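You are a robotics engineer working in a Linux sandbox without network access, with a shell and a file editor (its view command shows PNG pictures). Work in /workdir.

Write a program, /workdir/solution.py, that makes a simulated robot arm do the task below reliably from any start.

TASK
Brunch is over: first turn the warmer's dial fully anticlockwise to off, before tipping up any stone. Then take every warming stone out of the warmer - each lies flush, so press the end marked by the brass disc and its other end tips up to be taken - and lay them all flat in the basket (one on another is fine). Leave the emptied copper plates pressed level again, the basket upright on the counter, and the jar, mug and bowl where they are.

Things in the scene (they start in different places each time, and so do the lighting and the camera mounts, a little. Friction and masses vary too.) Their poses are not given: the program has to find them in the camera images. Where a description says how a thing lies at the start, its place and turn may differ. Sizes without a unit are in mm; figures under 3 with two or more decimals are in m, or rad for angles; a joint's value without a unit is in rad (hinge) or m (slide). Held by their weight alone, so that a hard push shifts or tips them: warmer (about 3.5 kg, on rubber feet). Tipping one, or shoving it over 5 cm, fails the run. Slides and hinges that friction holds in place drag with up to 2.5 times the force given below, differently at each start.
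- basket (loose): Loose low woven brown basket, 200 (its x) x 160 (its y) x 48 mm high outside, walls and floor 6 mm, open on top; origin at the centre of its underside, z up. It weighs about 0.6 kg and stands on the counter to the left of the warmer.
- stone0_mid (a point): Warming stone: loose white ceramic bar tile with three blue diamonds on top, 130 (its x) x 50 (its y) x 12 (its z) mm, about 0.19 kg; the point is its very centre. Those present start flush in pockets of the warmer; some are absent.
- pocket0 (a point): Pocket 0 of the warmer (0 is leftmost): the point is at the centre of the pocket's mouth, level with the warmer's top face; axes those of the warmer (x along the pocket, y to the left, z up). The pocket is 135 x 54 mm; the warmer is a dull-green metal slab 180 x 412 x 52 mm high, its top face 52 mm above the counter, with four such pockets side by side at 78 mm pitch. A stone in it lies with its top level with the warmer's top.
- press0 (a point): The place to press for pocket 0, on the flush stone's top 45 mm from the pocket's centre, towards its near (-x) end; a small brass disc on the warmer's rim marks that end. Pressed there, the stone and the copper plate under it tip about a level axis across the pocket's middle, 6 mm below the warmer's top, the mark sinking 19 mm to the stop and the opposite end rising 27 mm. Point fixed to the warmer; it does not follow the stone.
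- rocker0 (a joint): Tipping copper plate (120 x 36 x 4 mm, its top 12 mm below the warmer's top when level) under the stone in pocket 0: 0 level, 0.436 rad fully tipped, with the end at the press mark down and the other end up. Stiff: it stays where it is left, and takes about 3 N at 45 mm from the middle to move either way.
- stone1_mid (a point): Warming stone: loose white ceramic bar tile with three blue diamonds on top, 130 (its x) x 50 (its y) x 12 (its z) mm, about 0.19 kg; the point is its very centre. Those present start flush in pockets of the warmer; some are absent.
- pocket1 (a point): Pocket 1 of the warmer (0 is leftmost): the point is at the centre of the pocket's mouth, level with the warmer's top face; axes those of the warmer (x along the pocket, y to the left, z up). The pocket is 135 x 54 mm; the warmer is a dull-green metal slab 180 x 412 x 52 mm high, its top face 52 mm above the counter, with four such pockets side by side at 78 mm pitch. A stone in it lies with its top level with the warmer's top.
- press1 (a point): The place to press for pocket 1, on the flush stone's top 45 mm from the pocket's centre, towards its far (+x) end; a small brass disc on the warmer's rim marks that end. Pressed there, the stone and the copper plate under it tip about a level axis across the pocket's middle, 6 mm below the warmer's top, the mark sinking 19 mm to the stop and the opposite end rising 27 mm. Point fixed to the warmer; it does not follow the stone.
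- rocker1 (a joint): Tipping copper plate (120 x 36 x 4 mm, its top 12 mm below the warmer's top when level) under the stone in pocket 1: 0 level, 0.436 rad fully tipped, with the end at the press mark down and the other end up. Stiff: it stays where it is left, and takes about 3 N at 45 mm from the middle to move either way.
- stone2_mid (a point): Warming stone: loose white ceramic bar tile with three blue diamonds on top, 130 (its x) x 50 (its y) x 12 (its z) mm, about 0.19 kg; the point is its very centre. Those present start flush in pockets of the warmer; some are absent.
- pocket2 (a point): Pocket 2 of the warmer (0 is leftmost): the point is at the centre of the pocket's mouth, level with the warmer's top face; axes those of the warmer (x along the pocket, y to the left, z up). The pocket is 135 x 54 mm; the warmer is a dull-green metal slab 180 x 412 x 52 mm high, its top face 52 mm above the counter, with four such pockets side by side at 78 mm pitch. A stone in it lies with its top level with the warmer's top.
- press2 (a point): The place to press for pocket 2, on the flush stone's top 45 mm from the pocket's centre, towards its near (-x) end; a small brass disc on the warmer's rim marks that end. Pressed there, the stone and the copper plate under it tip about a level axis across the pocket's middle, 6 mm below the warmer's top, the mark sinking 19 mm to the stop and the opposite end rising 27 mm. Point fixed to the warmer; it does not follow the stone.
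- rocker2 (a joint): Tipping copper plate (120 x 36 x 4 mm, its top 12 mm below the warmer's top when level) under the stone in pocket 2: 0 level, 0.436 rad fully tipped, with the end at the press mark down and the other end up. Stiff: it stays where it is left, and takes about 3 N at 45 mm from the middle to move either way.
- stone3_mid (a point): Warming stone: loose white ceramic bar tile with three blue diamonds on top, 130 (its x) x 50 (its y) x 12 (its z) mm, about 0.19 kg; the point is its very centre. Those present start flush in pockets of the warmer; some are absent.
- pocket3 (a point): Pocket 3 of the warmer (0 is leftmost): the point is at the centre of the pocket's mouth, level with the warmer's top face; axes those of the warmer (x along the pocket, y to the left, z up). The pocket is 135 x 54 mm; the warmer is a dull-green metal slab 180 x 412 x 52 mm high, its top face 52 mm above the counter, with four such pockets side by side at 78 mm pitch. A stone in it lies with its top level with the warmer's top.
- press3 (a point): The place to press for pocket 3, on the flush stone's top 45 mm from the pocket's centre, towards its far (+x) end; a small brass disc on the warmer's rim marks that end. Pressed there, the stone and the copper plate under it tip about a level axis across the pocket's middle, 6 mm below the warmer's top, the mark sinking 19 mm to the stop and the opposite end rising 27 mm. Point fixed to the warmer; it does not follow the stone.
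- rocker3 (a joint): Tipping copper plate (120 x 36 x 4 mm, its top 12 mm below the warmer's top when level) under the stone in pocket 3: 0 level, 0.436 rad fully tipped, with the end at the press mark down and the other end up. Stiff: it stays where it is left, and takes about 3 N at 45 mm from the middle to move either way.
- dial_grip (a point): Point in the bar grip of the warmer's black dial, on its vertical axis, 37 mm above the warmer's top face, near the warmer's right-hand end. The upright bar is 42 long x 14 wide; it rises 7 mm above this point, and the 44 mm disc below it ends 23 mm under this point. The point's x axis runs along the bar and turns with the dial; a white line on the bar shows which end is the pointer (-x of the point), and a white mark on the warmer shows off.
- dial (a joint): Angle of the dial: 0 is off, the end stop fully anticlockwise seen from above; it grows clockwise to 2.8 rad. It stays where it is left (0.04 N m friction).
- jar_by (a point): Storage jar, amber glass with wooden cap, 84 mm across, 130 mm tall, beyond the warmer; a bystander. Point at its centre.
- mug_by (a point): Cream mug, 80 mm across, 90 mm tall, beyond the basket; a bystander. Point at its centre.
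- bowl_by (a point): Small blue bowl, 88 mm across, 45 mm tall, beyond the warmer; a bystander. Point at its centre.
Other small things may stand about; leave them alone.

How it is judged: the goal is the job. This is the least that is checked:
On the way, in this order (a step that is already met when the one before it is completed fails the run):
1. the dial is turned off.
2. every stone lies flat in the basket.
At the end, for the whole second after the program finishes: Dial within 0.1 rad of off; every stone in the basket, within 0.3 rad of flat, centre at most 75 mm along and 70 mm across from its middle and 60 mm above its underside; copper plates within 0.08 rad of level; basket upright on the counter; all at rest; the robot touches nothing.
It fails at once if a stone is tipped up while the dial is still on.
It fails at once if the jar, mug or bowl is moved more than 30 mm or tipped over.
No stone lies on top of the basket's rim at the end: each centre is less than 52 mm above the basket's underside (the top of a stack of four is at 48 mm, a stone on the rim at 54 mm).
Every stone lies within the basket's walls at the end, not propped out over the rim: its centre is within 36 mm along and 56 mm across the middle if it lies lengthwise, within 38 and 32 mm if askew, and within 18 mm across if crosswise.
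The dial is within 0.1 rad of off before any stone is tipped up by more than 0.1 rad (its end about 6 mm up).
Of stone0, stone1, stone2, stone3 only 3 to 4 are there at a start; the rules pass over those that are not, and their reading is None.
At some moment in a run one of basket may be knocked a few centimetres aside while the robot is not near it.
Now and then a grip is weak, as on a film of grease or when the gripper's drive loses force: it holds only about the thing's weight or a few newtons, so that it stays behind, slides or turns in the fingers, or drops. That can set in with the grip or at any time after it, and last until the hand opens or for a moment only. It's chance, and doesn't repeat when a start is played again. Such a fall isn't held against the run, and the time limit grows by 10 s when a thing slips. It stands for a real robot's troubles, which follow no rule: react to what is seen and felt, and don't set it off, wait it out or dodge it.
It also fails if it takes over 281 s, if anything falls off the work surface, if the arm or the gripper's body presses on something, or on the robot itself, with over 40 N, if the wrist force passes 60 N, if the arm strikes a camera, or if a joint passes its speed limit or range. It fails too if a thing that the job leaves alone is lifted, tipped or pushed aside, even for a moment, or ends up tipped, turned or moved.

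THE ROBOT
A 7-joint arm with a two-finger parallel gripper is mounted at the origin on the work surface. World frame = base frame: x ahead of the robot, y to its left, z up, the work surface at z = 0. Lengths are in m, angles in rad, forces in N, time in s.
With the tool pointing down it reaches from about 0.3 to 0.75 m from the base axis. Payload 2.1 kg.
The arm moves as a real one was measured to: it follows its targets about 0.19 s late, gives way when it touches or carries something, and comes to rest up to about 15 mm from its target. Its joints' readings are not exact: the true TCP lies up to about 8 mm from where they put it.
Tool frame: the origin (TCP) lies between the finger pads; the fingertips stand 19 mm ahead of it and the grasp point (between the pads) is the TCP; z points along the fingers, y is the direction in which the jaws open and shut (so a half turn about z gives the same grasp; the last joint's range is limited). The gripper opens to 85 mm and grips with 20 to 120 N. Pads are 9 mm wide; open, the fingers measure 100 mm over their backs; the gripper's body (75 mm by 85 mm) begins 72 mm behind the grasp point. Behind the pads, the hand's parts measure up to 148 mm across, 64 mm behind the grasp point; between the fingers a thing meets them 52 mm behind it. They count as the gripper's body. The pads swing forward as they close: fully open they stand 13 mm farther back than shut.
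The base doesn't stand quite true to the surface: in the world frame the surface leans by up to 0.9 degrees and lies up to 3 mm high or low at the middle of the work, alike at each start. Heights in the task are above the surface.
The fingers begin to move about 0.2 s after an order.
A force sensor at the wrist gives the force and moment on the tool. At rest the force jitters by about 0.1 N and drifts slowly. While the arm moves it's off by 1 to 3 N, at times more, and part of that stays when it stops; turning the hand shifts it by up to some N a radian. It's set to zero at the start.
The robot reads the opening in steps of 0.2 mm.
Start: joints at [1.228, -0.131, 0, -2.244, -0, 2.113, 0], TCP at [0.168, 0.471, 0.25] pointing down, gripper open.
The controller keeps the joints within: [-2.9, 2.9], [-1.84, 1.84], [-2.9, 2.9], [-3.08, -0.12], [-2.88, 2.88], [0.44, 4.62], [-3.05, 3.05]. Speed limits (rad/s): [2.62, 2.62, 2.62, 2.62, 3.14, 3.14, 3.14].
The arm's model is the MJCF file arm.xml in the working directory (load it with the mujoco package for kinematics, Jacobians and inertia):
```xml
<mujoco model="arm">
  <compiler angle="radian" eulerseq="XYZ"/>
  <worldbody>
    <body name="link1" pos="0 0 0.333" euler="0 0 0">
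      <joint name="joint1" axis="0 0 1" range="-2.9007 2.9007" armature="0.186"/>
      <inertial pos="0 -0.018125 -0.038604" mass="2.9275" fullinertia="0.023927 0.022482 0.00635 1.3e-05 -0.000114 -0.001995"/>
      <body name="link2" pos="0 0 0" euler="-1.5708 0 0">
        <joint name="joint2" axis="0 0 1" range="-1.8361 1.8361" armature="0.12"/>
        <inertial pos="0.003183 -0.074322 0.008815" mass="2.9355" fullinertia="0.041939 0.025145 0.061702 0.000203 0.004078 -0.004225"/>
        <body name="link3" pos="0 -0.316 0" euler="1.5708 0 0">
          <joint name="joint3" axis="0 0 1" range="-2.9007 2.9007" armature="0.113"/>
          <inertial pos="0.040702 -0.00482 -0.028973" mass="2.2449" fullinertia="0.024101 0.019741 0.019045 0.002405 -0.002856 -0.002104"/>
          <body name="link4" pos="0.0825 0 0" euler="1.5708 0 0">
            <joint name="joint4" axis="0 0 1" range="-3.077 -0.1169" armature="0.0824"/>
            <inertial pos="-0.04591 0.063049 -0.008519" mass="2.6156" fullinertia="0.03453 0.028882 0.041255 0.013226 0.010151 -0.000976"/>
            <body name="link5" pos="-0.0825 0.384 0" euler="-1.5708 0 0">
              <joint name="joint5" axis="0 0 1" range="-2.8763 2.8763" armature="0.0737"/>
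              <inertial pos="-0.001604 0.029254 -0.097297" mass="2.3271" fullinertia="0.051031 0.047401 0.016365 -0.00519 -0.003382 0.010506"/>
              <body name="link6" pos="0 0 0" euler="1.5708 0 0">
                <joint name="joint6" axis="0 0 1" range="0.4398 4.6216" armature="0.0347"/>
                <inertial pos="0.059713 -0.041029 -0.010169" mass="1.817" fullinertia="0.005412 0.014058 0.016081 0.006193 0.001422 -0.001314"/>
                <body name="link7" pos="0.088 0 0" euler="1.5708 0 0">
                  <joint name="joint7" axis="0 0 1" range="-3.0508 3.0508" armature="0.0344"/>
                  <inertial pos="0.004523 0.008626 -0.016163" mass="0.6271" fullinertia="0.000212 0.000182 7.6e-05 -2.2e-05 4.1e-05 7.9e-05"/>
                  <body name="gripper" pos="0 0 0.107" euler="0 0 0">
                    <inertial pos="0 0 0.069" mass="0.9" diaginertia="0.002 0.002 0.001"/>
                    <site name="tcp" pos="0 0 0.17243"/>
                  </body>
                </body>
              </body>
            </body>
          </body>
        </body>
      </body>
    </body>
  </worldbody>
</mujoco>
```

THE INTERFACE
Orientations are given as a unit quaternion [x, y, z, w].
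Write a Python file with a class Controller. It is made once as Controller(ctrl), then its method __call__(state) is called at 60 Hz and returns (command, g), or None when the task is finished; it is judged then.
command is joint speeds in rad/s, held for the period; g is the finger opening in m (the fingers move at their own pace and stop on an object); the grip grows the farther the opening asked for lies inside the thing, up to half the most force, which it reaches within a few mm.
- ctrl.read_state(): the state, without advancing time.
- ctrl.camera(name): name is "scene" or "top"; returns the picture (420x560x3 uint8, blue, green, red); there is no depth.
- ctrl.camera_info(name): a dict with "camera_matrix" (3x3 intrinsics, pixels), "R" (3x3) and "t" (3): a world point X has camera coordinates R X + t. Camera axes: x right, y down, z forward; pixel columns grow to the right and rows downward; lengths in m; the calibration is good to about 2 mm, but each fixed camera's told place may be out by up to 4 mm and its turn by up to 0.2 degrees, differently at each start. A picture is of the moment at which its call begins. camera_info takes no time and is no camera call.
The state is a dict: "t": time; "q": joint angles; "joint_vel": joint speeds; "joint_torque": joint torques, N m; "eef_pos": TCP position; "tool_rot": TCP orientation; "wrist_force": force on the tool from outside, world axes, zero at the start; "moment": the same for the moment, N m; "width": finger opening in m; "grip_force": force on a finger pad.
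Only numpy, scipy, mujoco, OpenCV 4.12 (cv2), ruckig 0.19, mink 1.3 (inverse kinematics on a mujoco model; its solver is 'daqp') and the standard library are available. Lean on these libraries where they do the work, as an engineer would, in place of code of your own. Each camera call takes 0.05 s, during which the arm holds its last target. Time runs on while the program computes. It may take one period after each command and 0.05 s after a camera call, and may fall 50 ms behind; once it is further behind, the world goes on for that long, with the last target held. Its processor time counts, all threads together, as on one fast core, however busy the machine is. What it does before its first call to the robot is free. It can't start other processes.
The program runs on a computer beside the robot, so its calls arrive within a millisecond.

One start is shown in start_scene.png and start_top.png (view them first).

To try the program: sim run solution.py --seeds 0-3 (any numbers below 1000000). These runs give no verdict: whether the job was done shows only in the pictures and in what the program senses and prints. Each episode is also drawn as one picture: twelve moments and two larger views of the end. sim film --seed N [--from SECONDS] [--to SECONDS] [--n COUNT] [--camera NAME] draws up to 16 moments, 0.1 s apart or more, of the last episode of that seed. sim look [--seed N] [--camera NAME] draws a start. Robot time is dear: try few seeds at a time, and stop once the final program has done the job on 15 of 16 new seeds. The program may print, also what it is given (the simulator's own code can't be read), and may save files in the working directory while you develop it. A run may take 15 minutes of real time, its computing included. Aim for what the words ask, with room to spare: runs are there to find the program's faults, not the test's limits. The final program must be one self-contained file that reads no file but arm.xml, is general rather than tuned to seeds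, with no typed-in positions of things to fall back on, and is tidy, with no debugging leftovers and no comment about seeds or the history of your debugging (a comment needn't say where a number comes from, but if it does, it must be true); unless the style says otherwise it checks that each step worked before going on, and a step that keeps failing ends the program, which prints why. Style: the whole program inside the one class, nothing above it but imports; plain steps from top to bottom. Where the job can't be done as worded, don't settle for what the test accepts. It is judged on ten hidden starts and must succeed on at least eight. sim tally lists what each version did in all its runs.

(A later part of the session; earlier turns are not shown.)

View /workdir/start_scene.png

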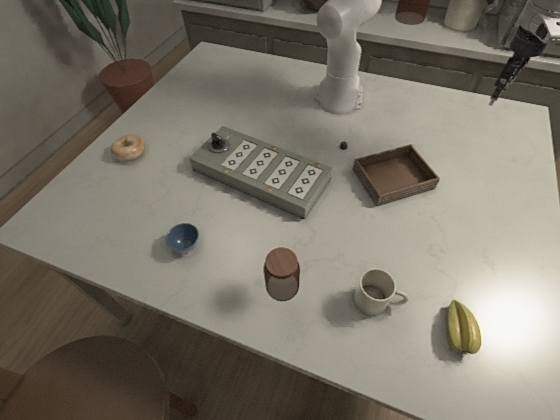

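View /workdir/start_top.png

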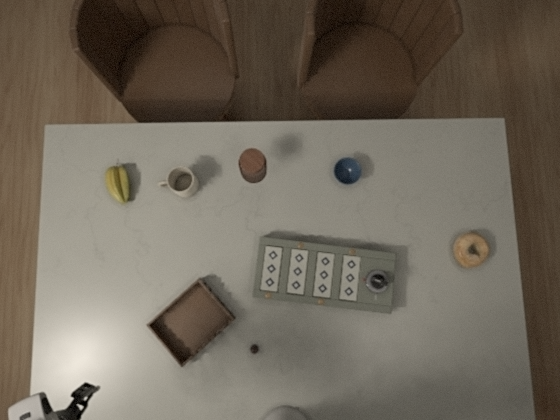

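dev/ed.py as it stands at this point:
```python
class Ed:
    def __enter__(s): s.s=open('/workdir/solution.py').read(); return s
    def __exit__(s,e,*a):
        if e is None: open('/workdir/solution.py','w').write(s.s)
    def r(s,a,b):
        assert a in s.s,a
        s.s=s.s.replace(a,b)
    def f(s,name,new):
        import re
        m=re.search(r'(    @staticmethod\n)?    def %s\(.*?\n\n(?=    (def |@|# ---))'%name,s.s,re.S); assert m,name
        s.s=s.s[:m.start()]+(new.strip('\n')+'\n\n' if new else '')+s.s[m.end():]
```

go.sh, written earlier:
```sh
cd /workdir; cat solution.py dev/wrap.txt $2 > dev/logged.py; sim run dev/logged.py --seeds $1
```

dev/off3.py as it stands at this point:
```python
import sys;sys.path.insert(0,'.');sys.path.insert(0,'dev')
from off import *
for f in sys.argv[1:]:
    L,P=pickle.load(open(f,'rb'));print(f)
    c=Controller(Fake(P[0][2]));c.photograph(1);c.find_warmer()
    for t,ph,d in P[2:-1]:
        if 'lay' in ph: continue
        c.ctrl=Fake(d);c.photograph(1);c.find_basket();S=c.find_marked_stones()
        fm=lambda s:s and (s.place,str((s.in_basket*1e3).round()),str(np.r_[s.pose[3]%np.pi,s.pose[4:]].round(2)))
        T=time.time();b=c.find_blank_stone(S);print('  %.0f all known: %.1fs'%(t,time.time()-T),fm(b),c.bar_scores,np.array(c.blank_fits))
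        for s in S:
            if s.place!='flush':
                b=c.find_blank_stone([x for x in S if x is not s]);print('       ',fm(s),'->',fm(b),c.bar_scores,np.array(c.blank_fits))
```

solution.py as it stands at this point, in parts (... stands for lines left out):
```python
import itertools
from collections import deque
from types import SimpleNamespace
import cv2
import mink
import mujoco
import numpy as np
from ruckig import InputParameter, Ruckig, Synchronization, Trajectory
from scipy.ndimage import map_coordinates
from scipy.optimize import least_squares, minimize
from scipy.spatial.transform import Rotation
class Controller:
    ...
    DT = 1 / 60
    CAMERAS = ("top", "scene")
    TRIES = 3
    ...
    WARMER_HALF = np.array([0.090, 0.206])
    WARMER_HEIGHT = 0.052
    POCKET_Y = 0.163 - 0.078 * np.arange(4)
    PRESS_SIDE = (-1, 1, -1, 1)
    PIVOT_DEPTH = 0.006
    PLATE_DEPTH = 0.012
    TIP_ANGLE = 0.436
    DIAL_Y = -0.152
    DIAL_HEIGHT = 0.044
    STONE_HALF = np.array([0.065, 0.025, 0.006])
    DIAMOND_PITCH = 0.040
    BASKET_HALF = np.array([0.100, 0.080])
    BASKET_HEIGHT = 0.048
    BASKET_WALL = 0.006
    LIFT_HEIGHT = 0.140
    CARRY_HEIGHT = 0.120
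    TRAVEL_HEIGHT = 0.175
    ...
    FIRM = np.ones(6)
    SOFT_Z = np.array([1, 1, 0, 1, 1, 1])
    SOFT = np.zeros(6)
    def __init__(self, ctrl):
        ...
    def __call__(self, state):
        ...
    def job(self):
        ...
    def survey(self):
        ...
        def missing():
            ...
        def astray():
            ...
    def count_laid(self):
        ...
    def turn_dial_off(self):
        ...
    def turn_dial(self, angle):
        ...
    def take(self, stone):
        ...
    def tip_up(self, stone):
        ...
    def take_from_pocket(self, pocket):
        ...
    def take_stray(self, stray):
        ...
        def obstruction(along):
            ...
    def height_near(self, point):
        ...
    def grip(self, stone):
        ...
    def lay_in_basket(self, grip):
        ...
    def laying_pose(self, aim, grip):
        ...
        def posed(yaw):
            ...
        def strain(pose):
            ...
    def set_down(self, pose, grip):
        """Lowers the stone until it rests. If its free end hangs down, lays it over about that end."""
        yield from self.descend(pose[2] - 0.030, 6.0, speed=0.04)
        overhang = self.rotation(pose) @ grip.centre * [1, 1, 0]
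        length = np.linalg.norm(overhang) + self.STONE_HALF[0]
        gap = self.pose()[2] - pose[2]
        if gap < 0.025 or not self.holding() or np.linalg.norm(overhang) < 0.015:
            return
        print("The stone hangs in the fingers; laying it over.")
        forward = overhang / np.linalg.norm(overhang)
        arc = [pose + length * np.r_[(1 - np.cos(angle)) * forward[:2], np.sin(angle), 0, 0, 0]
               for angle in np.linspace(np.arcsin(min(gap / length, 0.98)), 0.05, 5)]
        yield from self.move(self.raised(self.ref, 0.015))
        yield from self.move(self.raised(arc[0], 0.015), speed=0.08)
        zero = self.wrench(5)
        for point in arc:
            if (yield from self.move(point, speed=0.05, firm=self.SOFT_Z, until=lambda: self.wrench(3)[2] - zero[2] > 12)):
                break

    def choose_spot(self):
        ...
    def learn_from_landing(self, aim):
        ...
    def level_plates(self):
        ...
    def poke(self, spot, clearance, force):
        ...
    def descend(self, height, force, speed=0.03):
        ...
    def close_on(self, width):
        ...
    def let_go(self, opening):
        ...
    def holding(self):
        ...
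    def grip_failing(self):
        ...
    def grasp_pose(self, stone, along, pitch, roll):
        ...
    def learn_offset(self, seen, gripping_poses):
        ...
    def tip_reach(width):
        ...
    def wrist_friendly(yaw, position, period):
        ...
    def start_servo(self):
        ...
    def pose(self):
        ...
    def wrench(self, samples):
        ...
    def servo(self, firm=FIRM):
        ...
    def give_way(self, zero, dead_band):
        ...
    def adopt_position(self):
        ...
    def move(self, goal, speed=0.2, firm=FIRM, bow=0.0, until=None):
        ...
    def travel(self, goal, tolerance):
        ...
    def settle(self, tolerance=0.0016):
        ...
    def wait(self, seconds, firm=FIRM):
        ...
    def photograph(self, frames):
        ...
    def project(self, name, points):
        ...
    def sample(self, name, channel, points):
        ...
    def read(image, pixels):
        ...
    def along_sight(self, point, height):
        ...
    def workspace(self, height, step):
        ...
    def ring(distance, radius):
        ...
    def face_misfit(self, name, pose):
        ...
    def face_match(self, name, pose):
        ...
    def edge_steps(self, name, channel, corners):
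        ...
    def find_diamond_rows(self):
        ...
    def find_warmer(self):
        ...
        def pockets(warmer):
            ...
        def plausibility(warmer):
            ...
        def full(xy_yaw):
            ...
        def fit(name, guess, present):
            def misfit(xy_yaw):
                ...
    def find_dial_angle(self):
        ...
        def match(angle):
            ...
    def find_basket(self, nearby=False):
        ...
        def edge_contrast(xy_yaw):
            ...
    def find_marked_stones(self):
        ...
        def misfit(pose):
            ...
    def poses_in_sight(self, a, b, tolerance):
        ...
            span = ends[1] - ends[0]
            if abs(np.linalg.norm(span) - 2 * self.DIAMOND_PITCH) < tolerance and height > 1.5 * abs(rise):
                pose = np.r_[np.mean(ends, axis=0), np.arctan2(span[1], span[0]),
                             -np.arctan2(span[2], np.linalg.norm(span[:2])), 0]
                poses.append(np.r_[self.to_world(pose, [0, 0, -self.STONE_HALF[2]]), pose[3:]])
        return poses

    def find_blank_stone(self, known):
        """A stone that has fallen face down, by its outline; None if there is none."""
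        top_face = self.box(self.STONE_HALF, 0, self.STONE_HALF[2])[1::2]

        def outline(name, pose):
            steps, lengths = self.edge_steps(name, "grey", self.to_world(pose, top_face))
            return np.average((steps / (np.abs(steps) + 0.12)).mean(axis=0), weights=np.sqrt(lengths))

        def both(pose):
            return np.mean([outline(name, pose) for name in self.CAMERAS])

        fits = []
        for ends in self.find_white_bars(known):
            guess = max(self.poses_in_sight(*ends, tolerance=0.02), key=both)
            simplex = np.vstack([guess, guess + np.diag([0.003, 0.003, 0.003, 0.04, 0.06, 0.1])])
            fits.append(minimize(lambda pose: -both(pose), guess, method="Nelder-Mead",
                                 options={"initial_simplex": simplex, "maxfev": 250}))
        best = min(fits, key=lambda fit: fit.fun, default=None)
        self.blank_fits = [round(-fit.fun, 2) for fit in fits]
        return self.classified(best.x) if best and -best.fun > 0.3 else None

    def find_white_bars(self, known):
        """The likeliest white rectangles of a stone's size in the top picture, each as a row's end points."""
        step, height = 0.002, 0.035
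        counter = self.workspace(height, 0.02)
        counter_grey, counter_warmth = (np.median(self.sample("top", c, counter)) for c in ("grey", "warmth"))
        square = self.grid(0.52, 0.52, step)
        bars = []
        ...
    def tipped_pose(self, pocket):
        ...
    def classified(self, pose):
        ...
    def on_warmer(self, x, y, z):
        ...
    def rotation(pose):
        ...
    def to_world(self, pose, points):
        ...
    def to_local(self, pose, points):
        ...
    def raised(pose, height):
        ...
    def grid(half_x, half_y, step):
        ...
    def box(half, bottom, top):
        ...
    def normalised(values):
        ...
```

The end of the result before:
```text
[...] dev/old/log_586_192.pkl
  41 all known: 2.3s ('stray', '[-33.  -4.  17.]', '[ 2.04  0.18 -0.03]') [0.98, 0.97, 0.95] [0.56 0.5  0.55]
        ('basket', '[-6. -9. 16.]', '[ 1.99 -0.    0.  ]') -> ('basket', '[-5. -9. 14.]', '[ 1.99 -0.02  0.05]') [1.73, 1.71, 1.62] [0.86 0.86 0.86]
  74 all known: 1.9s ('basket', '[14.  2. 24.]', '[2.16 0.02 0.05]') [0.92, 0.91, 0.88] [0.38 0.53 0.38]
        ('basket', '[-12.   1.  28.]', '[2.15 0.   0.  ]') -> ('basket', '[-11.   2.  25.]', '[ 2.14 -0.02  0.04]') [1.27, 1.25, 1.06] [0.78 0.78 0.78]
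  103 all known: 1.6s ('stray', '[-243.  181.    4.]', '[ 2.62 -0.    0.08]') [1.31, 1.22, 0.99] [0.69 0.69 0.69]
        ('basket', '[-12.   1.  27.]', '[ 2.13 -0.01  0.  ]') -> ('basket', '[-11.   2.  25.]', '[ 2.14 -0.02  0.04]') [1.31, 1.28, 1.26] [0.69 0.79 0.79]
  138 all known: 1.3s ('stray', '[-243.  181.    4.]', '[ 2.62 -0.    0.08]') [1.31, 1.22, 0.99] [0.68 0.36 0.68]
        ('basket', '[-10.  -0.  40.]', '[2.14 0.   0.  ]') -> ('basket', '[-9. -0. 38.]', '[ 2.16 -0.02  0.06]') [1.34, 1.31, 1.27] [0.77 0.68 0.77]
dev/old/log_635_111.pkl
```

```bash
cd /workdir/dev; python - <<'E'
from ed import Ed
with Ed() as e:
    e.f('find_blank_stone','''
    def find_blank_stone(self, known):
        """A stone that has fallen face down, by its outline; None if there is none."""
        top_face = self.box(self.STONE_HALF, 0, self.STONE_HALF[2])[1::2]

        def misfit(pose):
            outlines = [self.edge_steps(name, "grey", self.to_world(pose, top_face)) for name in self.CAMERAS]
            return 0.1 * abs(pose[5]) - np.mean([np.average(self.squashed(steps).mean(axis=0), weights=np.sqrt(lengths))
                                                 for steps, lengths in outlines])

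        bar = self.find_white_bar(known)
        if bar is None:
            return None
        poses = self.poses_in_sight(*self.to_world(bar, np.outer([-1, 1], [self.DIAMOND_PITCH, 0, 0])), 0.02)
        fits = []
        for slope in (-1, 0, 1):
            guess = min((pose for pose in poses if np.sign(round(pose[4], 2)) == slope), key=misfit)
            simplex = np.vstack([guess, guess + np.diag([0.003, 0.003, 0.003, 0.04, 0.06, 0.1])])
            fits.append(minimize(misfit, guess, method="Nelder-Mead", options={"initial_simplex": simplex, "maxfev": 300}))
        best = min(fits, key=lambda fit: fit.fun)
        self.blank_fits = [round(-fit.fun, 2) for fit in fits]
        return self.classified(best.x) if -best.fun > 0.45 else None
''')
    e.f('find_white_bars','''
    def find_white_bar(self, known):
        """The likeliest white rectangle of a stone's size in the top picture, leaving out the known stones."""
        view, height = self.views["top"], 0.035
        counter = self.workspace(height, 0.02)
        white = np.float32((view.grey > np.median(self.sample("top", "grey", counter)) - 0.35)
                           & (view.warmth < np.median(self.sample("top", "warmth", counter)) + 0.08))
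        for stone in known:
            corners = self.project("top", self.to_world(stone.pose, self.box(self.STONE_HALF, 0, self.STONE_HALF[2])))
            cv2.fillConvexPoly(white, cv2.convexHull(np.int32(corners.round())), -1)

        square = self.grid(0.5, 0.5, 0.002)
        middle = (self.warmer[:2] + self.basket[:2]) / 2
        best, bar = 0.8, None
        for yaw in np.arange(0, np.pi, 0.07):
            frame = np.r_[middle, height, yaw, 0, 0]
            points = self.to_world(frame, square)
            pixels = self.project("top", points).astype(np.float32)
            grey, whiteness = (cv2.remap(image, pixels, None, cv2.INTER_LINEAR) for image in (view.grey, white))
            sides = []      # the step up into the bar at its two ends and two flanks; sizes in grid cells
            for axis, half, span, slack in ((0, 32, (21, 1), (9, 1)), (1, 12, (1, 55), (1, 3))):
                rise = cv2.blur(self.squashed(np.roll(grey, -2, axis) - np.roll(grey, 1, axis)), span)
                sides.append(np.roll(cv2.dilate(rise, np.ones(slack)), half, axis))
                sides.append(np.roll(cv2.dilate(-rise, np.ones(slack)), 1 - half, axis))
            score = (np.mean(sides, axis=0) + np.min(sides, axis=0)) * (cv2.blur(whiteness, (19, 55)) > 0.6)
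            peak = np.unravel_index(np.argmax(score), score.shape)
            if score[peak] > best:
                best, bar = score[peak], np.r_[points[peak], frame[3:]]
        self.bar_scores = round(float(best), 2)
        return bar

    @staticmethod
    def squashed(steps):
        """Lets a faint edge count nearly as much as a strong one."""
        return steps / (np.abs(steps) + 0.12)
''')
E
sed -i 's/T=time.time();b=c.find/c.blank_fits=[];T=time.time();b=c.find/; s/if s.place!=.flush.:/if s.place!="flush":\n                c.blank_fits=[];S2=S/' off3.py
sed -i 's/b=c.find_blank_stone(\[x for/b=c.find_blank_stone([x for/; s/P\[2:-1\]/P[2:]/' off3.py
cd ..; export OMP_NUM_THREADS=1; ls dev/old/log* | xargs -P4 -I{} sh -c 'python dev/off3.py {} > {}.txt 2>&1'; cat dev/old/*.txt | grep -v 'None 0.8 \[\]'; rm dev/old/*.txt
```

```text
dev/old/log_472_174.pkl
        ('stray', '[-157.  354.   51.]', '[ 2.9  -0.2   0.01]') -> ('stray', '[-156.  354.   48.]', '[ 2.9  -0.16  0.  ]') 0.99 [0.71 0.71 0.44]
        ('basket', '[-4.  4. 12.]', '[ 2.62 -0.    0.  ]') -> ('basket', '[-3.  3. 11.]', '[ 2.62 -0.01 -0.  ]') 1.72 [0.85 0.85 0.5 ]
        ('basket', '[ 0. -2. 24.]', '[ 2.62 -0.    0.  ]') -> ('basket', '[ 1. -3. 23.]', '[ 2.62 -0.01 -0.  ]') 1.72 [0.86 0.86 0.86]
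        ('basket', '[-6.  5. 36.]', '[ 2.61 -0.    0.  ]') -> ('basket', '[-5.  4. 35.]', '[ 2.62 -0.01  0.  ]') 1.49 [0.64 0.76 0.76]
  140 all known: 0.8s None 0.84 [0.27 0.15 0.13]
        ('basket', '[-6.  5. 36.]', '[ 2.61 -0.    0.  ]') -> ('basket', '[-5.  4. 35.]', '[ 2.62 -0.    0.  ]') 1.49 [0.64 0.77 0.51]
dev/old/log_479_068.pkl
        ('basket', '[-8.  9. 13.]', '[ 2.06 -0.    0.  ]') -> ('basket', '[-7.  9. 12.]', '[ 2.06 -0.03 -0.  ]') 1.66 [0.84 0.84 0.46]
        ('basket', '[-6.  3. 25.]', '[ 2.09 -0.    0.01]') -> ('basket', '[-5.  3. 24.]', '[ 2.1  -0.02  0.  ]') 1.48 [0.56 0.82 0.46]
        ('stray', '[-33.  -4.  47.]', '[ 2.09 -0.17 -0.  ]') -> ('stray', '[-36.  -4.  46.]', '[2.06 0.08 0.  ]') 1.46 [0.54 0.77 0.77]
  120 all known: 0.9s None 0.88 [0.15 0.11 0.14]
        ('stray', '[-32.   1.  47.]', '[ 2.04 -0.17  0.01]') -> ('stray', '[-33.   1.  47.]', '[2.05 0.14 0.  ]') 1.47 [0.55 0.77 0.77]
  131 all known: 0.8s None 0.83 [0.19 0.17 0.16]
        ('stray', '[-32.   1.  47.]', '[ 2.04 -0.17  0.01]') -> ('stray', '[-33.   1.  47.]', '[2.04 0.14 0.  ]') 1.47 [0.48 0.77 0.78]
dev/old/log_503_073.pkl
        ('stray', '[-199. -146.    8.]', '[2.84 0.   0.01]') -> ('stray', '[-199. -146.    4.]', '[2.84 0.   0.  ]') 1.18 [0.65 0.65 0.65]
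  55 all known: 0.9s None 0.86 [0.14 0.1  0.16]
        ('stray', '[-205. -149.    7.]', '[ 2.82  0.   -0.01]') -> ('stray', '[-205. -149.    5.]', '[2.81 0.01 0.  ]') 1.21 [0.38 0.65 0.65]
  74 all known: 0.9s None 1.07 [0.28 0.22 0.25]
        ('basket', '[-8. -0. 14.]', '[ 0.69 -0.    0.  ]') -> ('basket', '[-7.  0. 12.]', '[ 0.72  0.03 -0.  ]') 1.73 [0.87 0.87 0.87]
  107 all known: 0.8s None 0.84 [0.15 0.11 0.16]
        ('basket', '[-6.  6. 25.]', '[ 0.76 -0.    0.  ]') -> ('basket', '[-6.  6. 24.]', '[ 0.77 -0.01  0.  ]') 1.66 [0.84 0.84 0.84]
  138 all known: 0.8s None 0.83 [0.13 0.13 0.14]
        ('basket', '[ 3. -7. 38.]', '[ 0.73 -0.   -0.  ]') -> ('basket', '[ 5. -7. 38.]', '[0.75 0.04 0.03]') 1.24 [0.79 0.79 0.79]
  149 all known: 0.8s None 0.83 [0.27 0.14 0.29]
        ('basket', '[ 3. -7. 38.]', '[0.73 0.   0.  ]') -> ('basket', '[ 5. -7. 38.]', '[0.75 0.04 0.03]') 1.25 [0.8 0.8 0.8]
dev/old/log_536_113.pkl
  40 all known: 0.9s ('basket', '[-9.  2. 14.]', '[0.4 0.  0. ]') 1.64 [0.74 0.85 0.85]
        ('basket', '[ 6. -7. 27.]', '[ 0.38  0.   -0.  ]') -> ('basket', '[  5. -10.  34.]', '[0.43 0.12 0.  ]') 1.49 [0.69 0.78 0.78]
        ('stray', '[-31. -24.  48.]', '[ 0.32 -0.18  0.  ]') -> ('stray', '[-31. -23.  47.]', '[0.29 0.13 0.  ]') 1.4 [0.67 0.67 0.75]
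        ('basket', '[-1. -1. 39.]', '[ 0.4  0.  -0. ]') -> ('basket', '[ 0. -1. 39.]', '[0.4  0.02 0.  ]') 1.51 [0.68 0.81 0.74]
  131 all known: 0.8s None 0.84 [0.17 0.12 0.2 ]
        ('basket', '[-1. -1. 39.]', '[0.41 0.01 0.  ]') -> ('basket', '[ 0. -1. 39.]', '[0.4  0.02 0.  ]') 1.51 [0.68 0.82 0.74]
dev/old/log_557_149.pkl
        ('basket', '[-6.  3. 14.]', '[ 1.66 -0.    0.  ]') -> ('basket', '[-6.  3. 12.]', '[ 1.65 -0.01  0.  ]') 1.68 [0.58 0.85 0.85]
  69 all known: 0.8s None 0.81 [0.4  0.37 0.36]
        ('basket', '[-6.  3. 14.]', '[ 1.66 -0.    0.  ]') -> ('basket', '[-6.  3. 12.]', '[ 1.65 -0.01  0.  ]') 1.68 [0.61 0.85 0.85]
        ('tipped', '[-290.   55.   43.]', '[2.59 0.44 0.  ]') -> ('tipped', '[-288.   58.   40.]', '[ 2.57 -0.42  0.  ]') 1.41 [0.6  0.45 0.44]
dev/old/log_586_192.pkl
        ('basket', '[-6. -9. 16.]', '[ 1.99 -0.    0.  ]') -> ('basket', '[-6. -9. 14.]', '[ 1.99 -0.02  0.  ]') 1.73 [0.86 0.86 0.86]
        ('basket', '[-12.   1.  28.]', '[2.15 0.   0.  ]') -> ('basket', '[-11.   1.  25.]', '[ 2.14 -0.02  0.  ]') 1.28 [0.56 0.78 0.44]
  103 all known: 0.8s ('stray', '[-243.  181.    4.]', '[ 2.61 -0.    0.04]') 1.31 [0.69 0.69 0.68]
        ('basket', '[-12.   1.  27.]', '[ 2.13 -0.01  0.  ]') -> ('stray', '[-243.  181.    4.]', '[ 2.61 -0.    0.04]') 1.31 [0.69 0.69 0.68]
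  138 all known: 0.7s ('stray', '[-243.  181.    4.]', '[ 2.62 -0.    0.03]') 1.31 [0.68 0.68 0.67]
        ('basket', '[-10.  -0.  40.]', '[2.14 0.   0.  ]') -> ('basket', '[-9. -0. 38.]', '[ 2.15 -0.02  0.02]') 1.33 [0.49 0.76 0.5 ]
  150 all known: 0.8s ('stray', '[-243.  181.    4.]', '[ 2.61 -0.    0.04]') 1.31 [0.68 0.68 0.68]
        ('basket', '[-10.  -0.  40.]', '[2.14 0.   0.  ]') -> ('basket', '[-9. -0. 37.]', '[ 2.15 -0.02  0.01]') 1.32 [0.47 0.77 0.5 ]
dev/old/log_635_111.pkl
        ('tipped', '[-341. -265.   43.]', '[ 3.08  0.42 -0.  ]') -> ('stray', '[-347. -286.   51.]', '[0.   0.51 0.05]') 0.98 [0.35 0.38 0.5 ]
```

```bash
cd /workdir/dev; python - <<'E'
from ed import Ed
with Ed() as e:
    e.r('self.descend(pose[2] - 0.030, 6.0, speed=0.04)','self.descend(pose[2] - 0.045, 6.0, speed=0.04)')
    e.r('        self.bar_scores = round(float(best), 2)\n','')
    e.r('        self.blank_fits = [round(-fit.fun, 2) for fit in fits]\n','')
s=open('wrap.txt').read()
i=s.index('    def find_stones');j=s.index('def _wrap')
s=s[:i]+'''    def _st(s): s._p('stones',*[x.place+str(x.pocket) if x.pocket is not None else '%s%s%s'%(x.place,(x.in_basket*1e3).round(),x.pose[3:].round(2)) for x in s.stones],'off',(s.offset*1e3).round(1),(s.basket_offset*1e3).round(1))
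    def find_blank_stone(s,k):
        r=super().find_blank_stone(k); s._p('blank',r and r.place); return r
'''+s[j:]
s=s.replace("        if name=='turn_dial'","        if name=='survey': s._st()\n        if name=='turn_dial'")
s=s.replace("        if r is None or len","""        weak=s.opening<st['width']-.01 and s._stack[-1:]!=['close_on'] and .04<st['width']<.052 and st['grip_force']<54 and abs(s.opening-.03)<1e-6
        if weak and not getattr(s,'_w',0): s._p('WEAK in','/'.join(s._stack))
        s._w=weak
        if r is None or len""")
open('wrap.txt','w').write(s)
E
cd ..; sed -i "s/s._f=(u.uniform.*/s._f=(u.choice([u.uniform(2,4),u.uniform(4,6),u.uniform(4,6),u.uniform(6,8)]),u.choice([.4,99]),u.choice([.0499,.0501,.0504])) if s._n%2 and s._n<6 else None/" dev/fault.txt; rm dev/log_*;  sh dev/go.sh 12-15 dev/fault.txt | grep -v -e tip_up -e 'level_plates t'
```

```text
seed 12: ran (141.72 s, 5.73 s of it while the program computed)
  peaks (forces smoothed over 0.04 s; joint_speed as a share of its limit): {'wrist_N': 18.24, 'joint_speed': 0.57}
  printed:
    0.0 log 577_062 [ 0.578 -0.063 -0.026]
    0.0 basket {} [0.575 0.324 1.462] 0.51
    0.0 dial 2.37
    15.8 turn_dial True
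    19.1 basket {} [0.594 0.351 1.462] 0.49
    19.1 stones flush0 flush1 flush2 flush3 off [ 2.6 -5.6  0. ] [0. 0.]
    19.1 dial -0.03
    31.5 FAULT [ 2.481  0.4   49.9  ]
    33.3 overhang 0.079
    34.2 WEAK in take/take_from_pocket/wait
    34.7 overhang 0.096
    The stone has slipped on the way.
    38.1 lay_in_basket descend True 108.8
    41.8 stones stray[-204.    3.   45.][-0.03 -0.4  -0.01] stray[-238.  -33.   67.][-1.66 -0.43 -0.01] stray[-280.   -9.   46.][ 3.11  0.   -0.  ] stray[-359.  -14.   46.][3.12 0.01 0.  ] stray[-435.  -21.   46.][-0.01  0.    0.  ] off [-1.3 -4.5  0.5] [0. 0.]
    The stone did not reach the basket; trying again.
    47.4 take_stray descend True 15.1
    51.2 close_on False 0.03006
    55.1 stones stray[-205.    3.   44.][3.11 0.4  0.01] stray[-280.   -9.   46.][ 3.12  0.   -0.  ] stray[-359.  -14.   46.][ 3.12  0.   -0.01] stray[-435.  -21.   46.][-0.01 -0.    0.  ] off [-1.3 -4.5  0.5] [0. 0.]
    The stone did not reach the basket; trying again.
    60.6 take_stray descend True 11.7
    63.9 FAULT [ 5.898 99.    49.9  ]
    64.6 WEAK in take/take_stray/move
    68.6 stones stray[-205.    3.   44.][3.11 0.4  0.01] stray[-280.   -9.   46.][ 3.11  0.   -0.  ] stray[-359.  -14.   46.][3.12 0.   0.01] stray[-435.  -21.   46.][-0.01 -0.    0.  ] off [-1.3 -4.5  0.5] [0. 0.]
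    The stone did not reach the basket; trying again.
    74.1 take_stray descend True 11.6
    84.4 set_down descend True 47.5
    88.6 stones basket[-1.  3. 13.][-1.68  0.   -0.  ] stray[-280.   -9.   46.][3.11 0.   0.  ] stray[-359.  -14.   46.][3.12 0.01 0.  ] stray[-435.  -21.   46.][-0.01 -0.    0.  ] off [-1.3 -4.5  0.5] [0. 0.]
    93.9 take_stray descend True 19.2
    96.8 FAULT [ 4.63  0.4  49.9 ]
    97.5 close_on False 0.03006
    101.4 stones basket[-1.  3. 13.][-1.68  0.   -0.  ] stray[-280.   -9.   46.][-0.01 -0.    0.  ] stray[-359.  -14.   46.][3.12 0.   0.  ] stray[-435.  -21.   46.][-0.01 -0.   -0.  ] off [-1.3 -4.5  0.5] [ 1.4 -0.1]
    The stone did not reach the basket; trying again.
    106.7 take_stray descend True 19.4
    110.1 close_on False 0.03006
    114.0 stones basket[-1.  3. 13.][ 1.46 -0.    0.  ] stray[-279.   -9.   46.][-0.03  0.    0.  ] stray[-359.  -14.   46.][3.12 0.01 0.  ] stray[-435.  -21.   46.][-0.01 -0.   -0.  ] off [-1.3 -4.5  0.5] [ 1.4 -0.1]
    The stone did not reach the basket; trying again.
    119.4 take_stray descend True 19.3
    122.8 close_on False 0.03006
    126.7 stones basket[-1.  3. 13.][1.46 0.   0.01] stray[-279.   -9.   46.][-0.03  0.   -0.01] stray[-359.  -14.   46.][3.12 0.01 0.01] stray[-435.  -21.   46.][-0.01 -0.    0.  ] off [-1.3 -4.5  0.5] [ 1.4 -0.1]
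    The stone did not reach the basket; trying again.
    132.1 take_stray descend True 19.2
    135.6 close_on False 0.03006
    139.6 stones basket[-1.  3. 13.][ 1.46  0.   -0.  ] stray[-282.  -10.   46.][ 3.12 -0.    0.  ] stray[-359.  -14.   46.][3.12 0.   0.01] stray[-435.  -21.   46.][-0.01 -0.   -0.  ] off [-1.3 -4.5  0.5] [ 1.4 -0.1]
    Stopped: a stone could not be brought to the basket
seed 13: ran (118.68 s, 3.52 s of it while the program computed)
  peaks (forces smoothed over 0.04 s; joint_speed as a share of its limit): {'wrist_N': 18.1, 'joint_speed': 0.65}
  printed:
    0.0 log 621_023 [ 0.622 -0.023  0.073]
    0.0 basket {} [0.416 0.309 0.163] 0.44
    0.0 dial 1.56
    14.4 turn_dial True
    17.6 stones flush1 flush2 flush3 off [ 4.9 -3.6  0. ] [0. 0.]
    17.6 dial 0.00
    31.5 FAULT [ 7.934 99.    50.4  ]
    33.4 overhang 0.041
    34.7 overhang 0.080
    39.4 set_down descend True 47.7
    43.2 stones basket[ 5. -8. 12.][0.15 0.01 0.01] flush2 flush3 off [ 8.  -2.5  1.2] [0. 0.]
    63.2 overhang 0.108
    64.5 overhang 0.107
    64.5 basket {'nearby': True} [0.428 0.284 0.163] 0.44
    69.9 set_down descend True 46.1
    73.9 stones basket[-5. -3. 24.][ 0.16  0.   -0.  ] flush3 off [ 5.  -2.8  2.9] [-4.2  2.6]
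    93.8 FAULT [ 7.691 99.    50.4  ]
    95.7 overhang 0.096
    97.0 overhang 0.087
    101.5 set_down descend True 46.0
    105.3 stones basket[ 6. -5. 36.][-3. -0. -0.] off [ 5.4 -3.3  2.7] [-1.2  2.2]
    116.7 stones basket[ 6. -5. 36.][-3.01 -0.   -0.  ] off [ 5.4 -3.3  2.7] [-5.1  4.1]
    Done: dial off, 3 stones in the basket, plates level.
seed 14: ran (147.3 s, 3.72 s of it while the program computed)
  peaks (forces smoothed over 0.04 s; joint_speed as a share of its limit): {'wrist_N': 18.54, 'joint_speed': 0.73}
  printed:
    0.0 log 641_145 [ 0.642 -0.145 -0.251]
    0.0 basket {} [0.393 0.271 1.658] 0.44
    0.0 dial 1.95
    15.0 turn_dial True
    18.5 stones flush0 flush1 flush2 off [ 3.9 -7.4  0. ] [0. 0.]
    18.5 dial 0.00
    31.3 FAULT [ 5.037  0.4   50.1  ]
    33.1 overhang 0.064
    34.5 overhang 0.075
    34.5 basket {'nearby': True} [0.406 0.226 1.66 ] 0.43
    36.5 WEAK in lay_in_basket/settle
    The stone has slipped on the way.
    41.6 stones stray[-39.   9.  36.][1.69 0.38 0.02] flush1 flush2 off [ 1.1 -5.6  0.7] [0. 0.]
    The stone did not reach the basket; trying again.
    55.6 set_down descend True 50.3
    59.3 stones basket[-0.  6. 14.][1.62 0.   0.  ] flush1 flush2 off [ 1.1 -5.6  0.7] [0. 0.]
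    88.6 FAULT [ 7.301 99.    50.1  ]
    90.4 overhang 0.089
    91.8 overhang 0.077
    96.1 WEAK in lay_in_basket/set_down/descend/move
    97.2 set_down descend True 47.2
    102.3 stones basket[-5. -0. 26.][ 1.62 -0.    0.  ] flush2 off [ 5.3 -6.4  1.6] [ 2.5 -0.3]
    122.2 overhang 0.069
    123.5 overhang 0.084
    128.3 set_down descend True 43.9
    133.3 stones basket[-2. -1. 38.][1.67 0.   0.  ] off [ 3.4 -5.9  2.7] [1.7 2.3]
    145.2 stones basket[-2. -1. 38.][1.67 0.   0.  ] off [ 3.4 -5.9  2.7] [1.  2.7]
    Done: dial off, 3 stones in the basket, plates level.
seed 15: ran (158.17 s, 7.17 s of it while the program computed)
  peaks (forces smoothed over 0.04 s; joint_speed as a share of its limit): {'wrist_N': 19.29, 'joint_speed': 0.7}
  printed:
    0.0 log 617_103 [ 0.618 -0.103  0.23 ]
    0.0 basket {} [0.518 0.462 0.729] 0.34
    0.0 dial 1.74
    14.8 turn_dial True
    18.2 stones flush0 flush1 flush3 off [ 4.5 -5.3  0. ] [0. 0.]
    18.2 dial 0.00
    30.3 FAULT [ 3.696 99.    49.9  ]
    32.2 overhang 0.076
    33.5 overhang 0.080
    33.5 basket {'nearby': True} [0.451 0.451 0.725] 0.38
    34.3 WEAK in lay_in_basket/move
    39.7 set_down descend True 48.8
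    43.6 basket {} [ 0.585 -0.021  1.795] 0.23
    43.6 blank stray
    43.6 stones flush1 flush3 stray[531. -58.  15.][ 0.61 -0.16 -0.01] off [ 2.3 -6.   1.2] [0. 0.]
    The stone did not reach the basket; trying again.
    49.9 take_stray descend True 6.1
    58.3 basket {'nearby': True} [ 0.585 -0.021  1.802] 0.12
    59.9 set_down descend True 94.1
    64.1 blank basket
    64.1 stones flush3 basket[ 9.  2. 55.][ 1.89 -0.02  0.02] off [ 2.3 -6.   1.2] [0. 0.]
    91.3 FAULT [ 2.501 99.    49.9  ]
    93.2 overhang 0.114
    94.1 WEAK in take/take_from_pocket/wait
    94.5 overhang -0.047
    The stone is slipping in the fingers; putting it back.
    101.9 blank basket
    101.9 stones flush3 basket[ 8.  2. 55.][ 1.89 -0.02  0.02] off [ 3.5 -5.5  2.6] [ 2.4 -4. ]
    The stone did not reach the basket; trying again.
    118.0 WEAK in take/take_from_pocket/move
    The stone is slipping in the fingers; putting it back.
    122.5 blank basket
    122.5 stones tipped3 basket[ 8.  2. 55.][ 1.89 -0.02  0.02] off [ 5.1 -5.   2.6] [ 2.4 -4. ]
    The stone did not reach the basket; trying again.
    131.9 FAULT [ 7.496  0.4   49.9  ]
    133.8 overhang 0.093
    135.1 overhang 0.092
    138.1 basket {'nearby': True} [ 0.588 -0.021  1.76 ] 0.15
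    139.4 set_down descend True 48.9
    144.2 stones basket[-4.  5. 70.][ 1.77 -0.    0.  ] off [ 5.1 -4.9  2.6] [ 2.4 -4. ]
    156.1 stones basket[-4.  4. 70.][ 1.77 -0.    0.01] off [ 5.1 -4.9  2.6] [3.2 0.6]
    Done: dial off, 3 stones in the basket, plates level.
seed 12 drawn, picture: /workdir/pics/film_33_12.png
seed 13 drawn, picture: /workdir/pics/film_33_13.png
seed 14 drawn, picture: /workdir/pics/film_33_14.png
seed 15 drawn, picture: /workdir/pics/film_33_15.png
4 run
```

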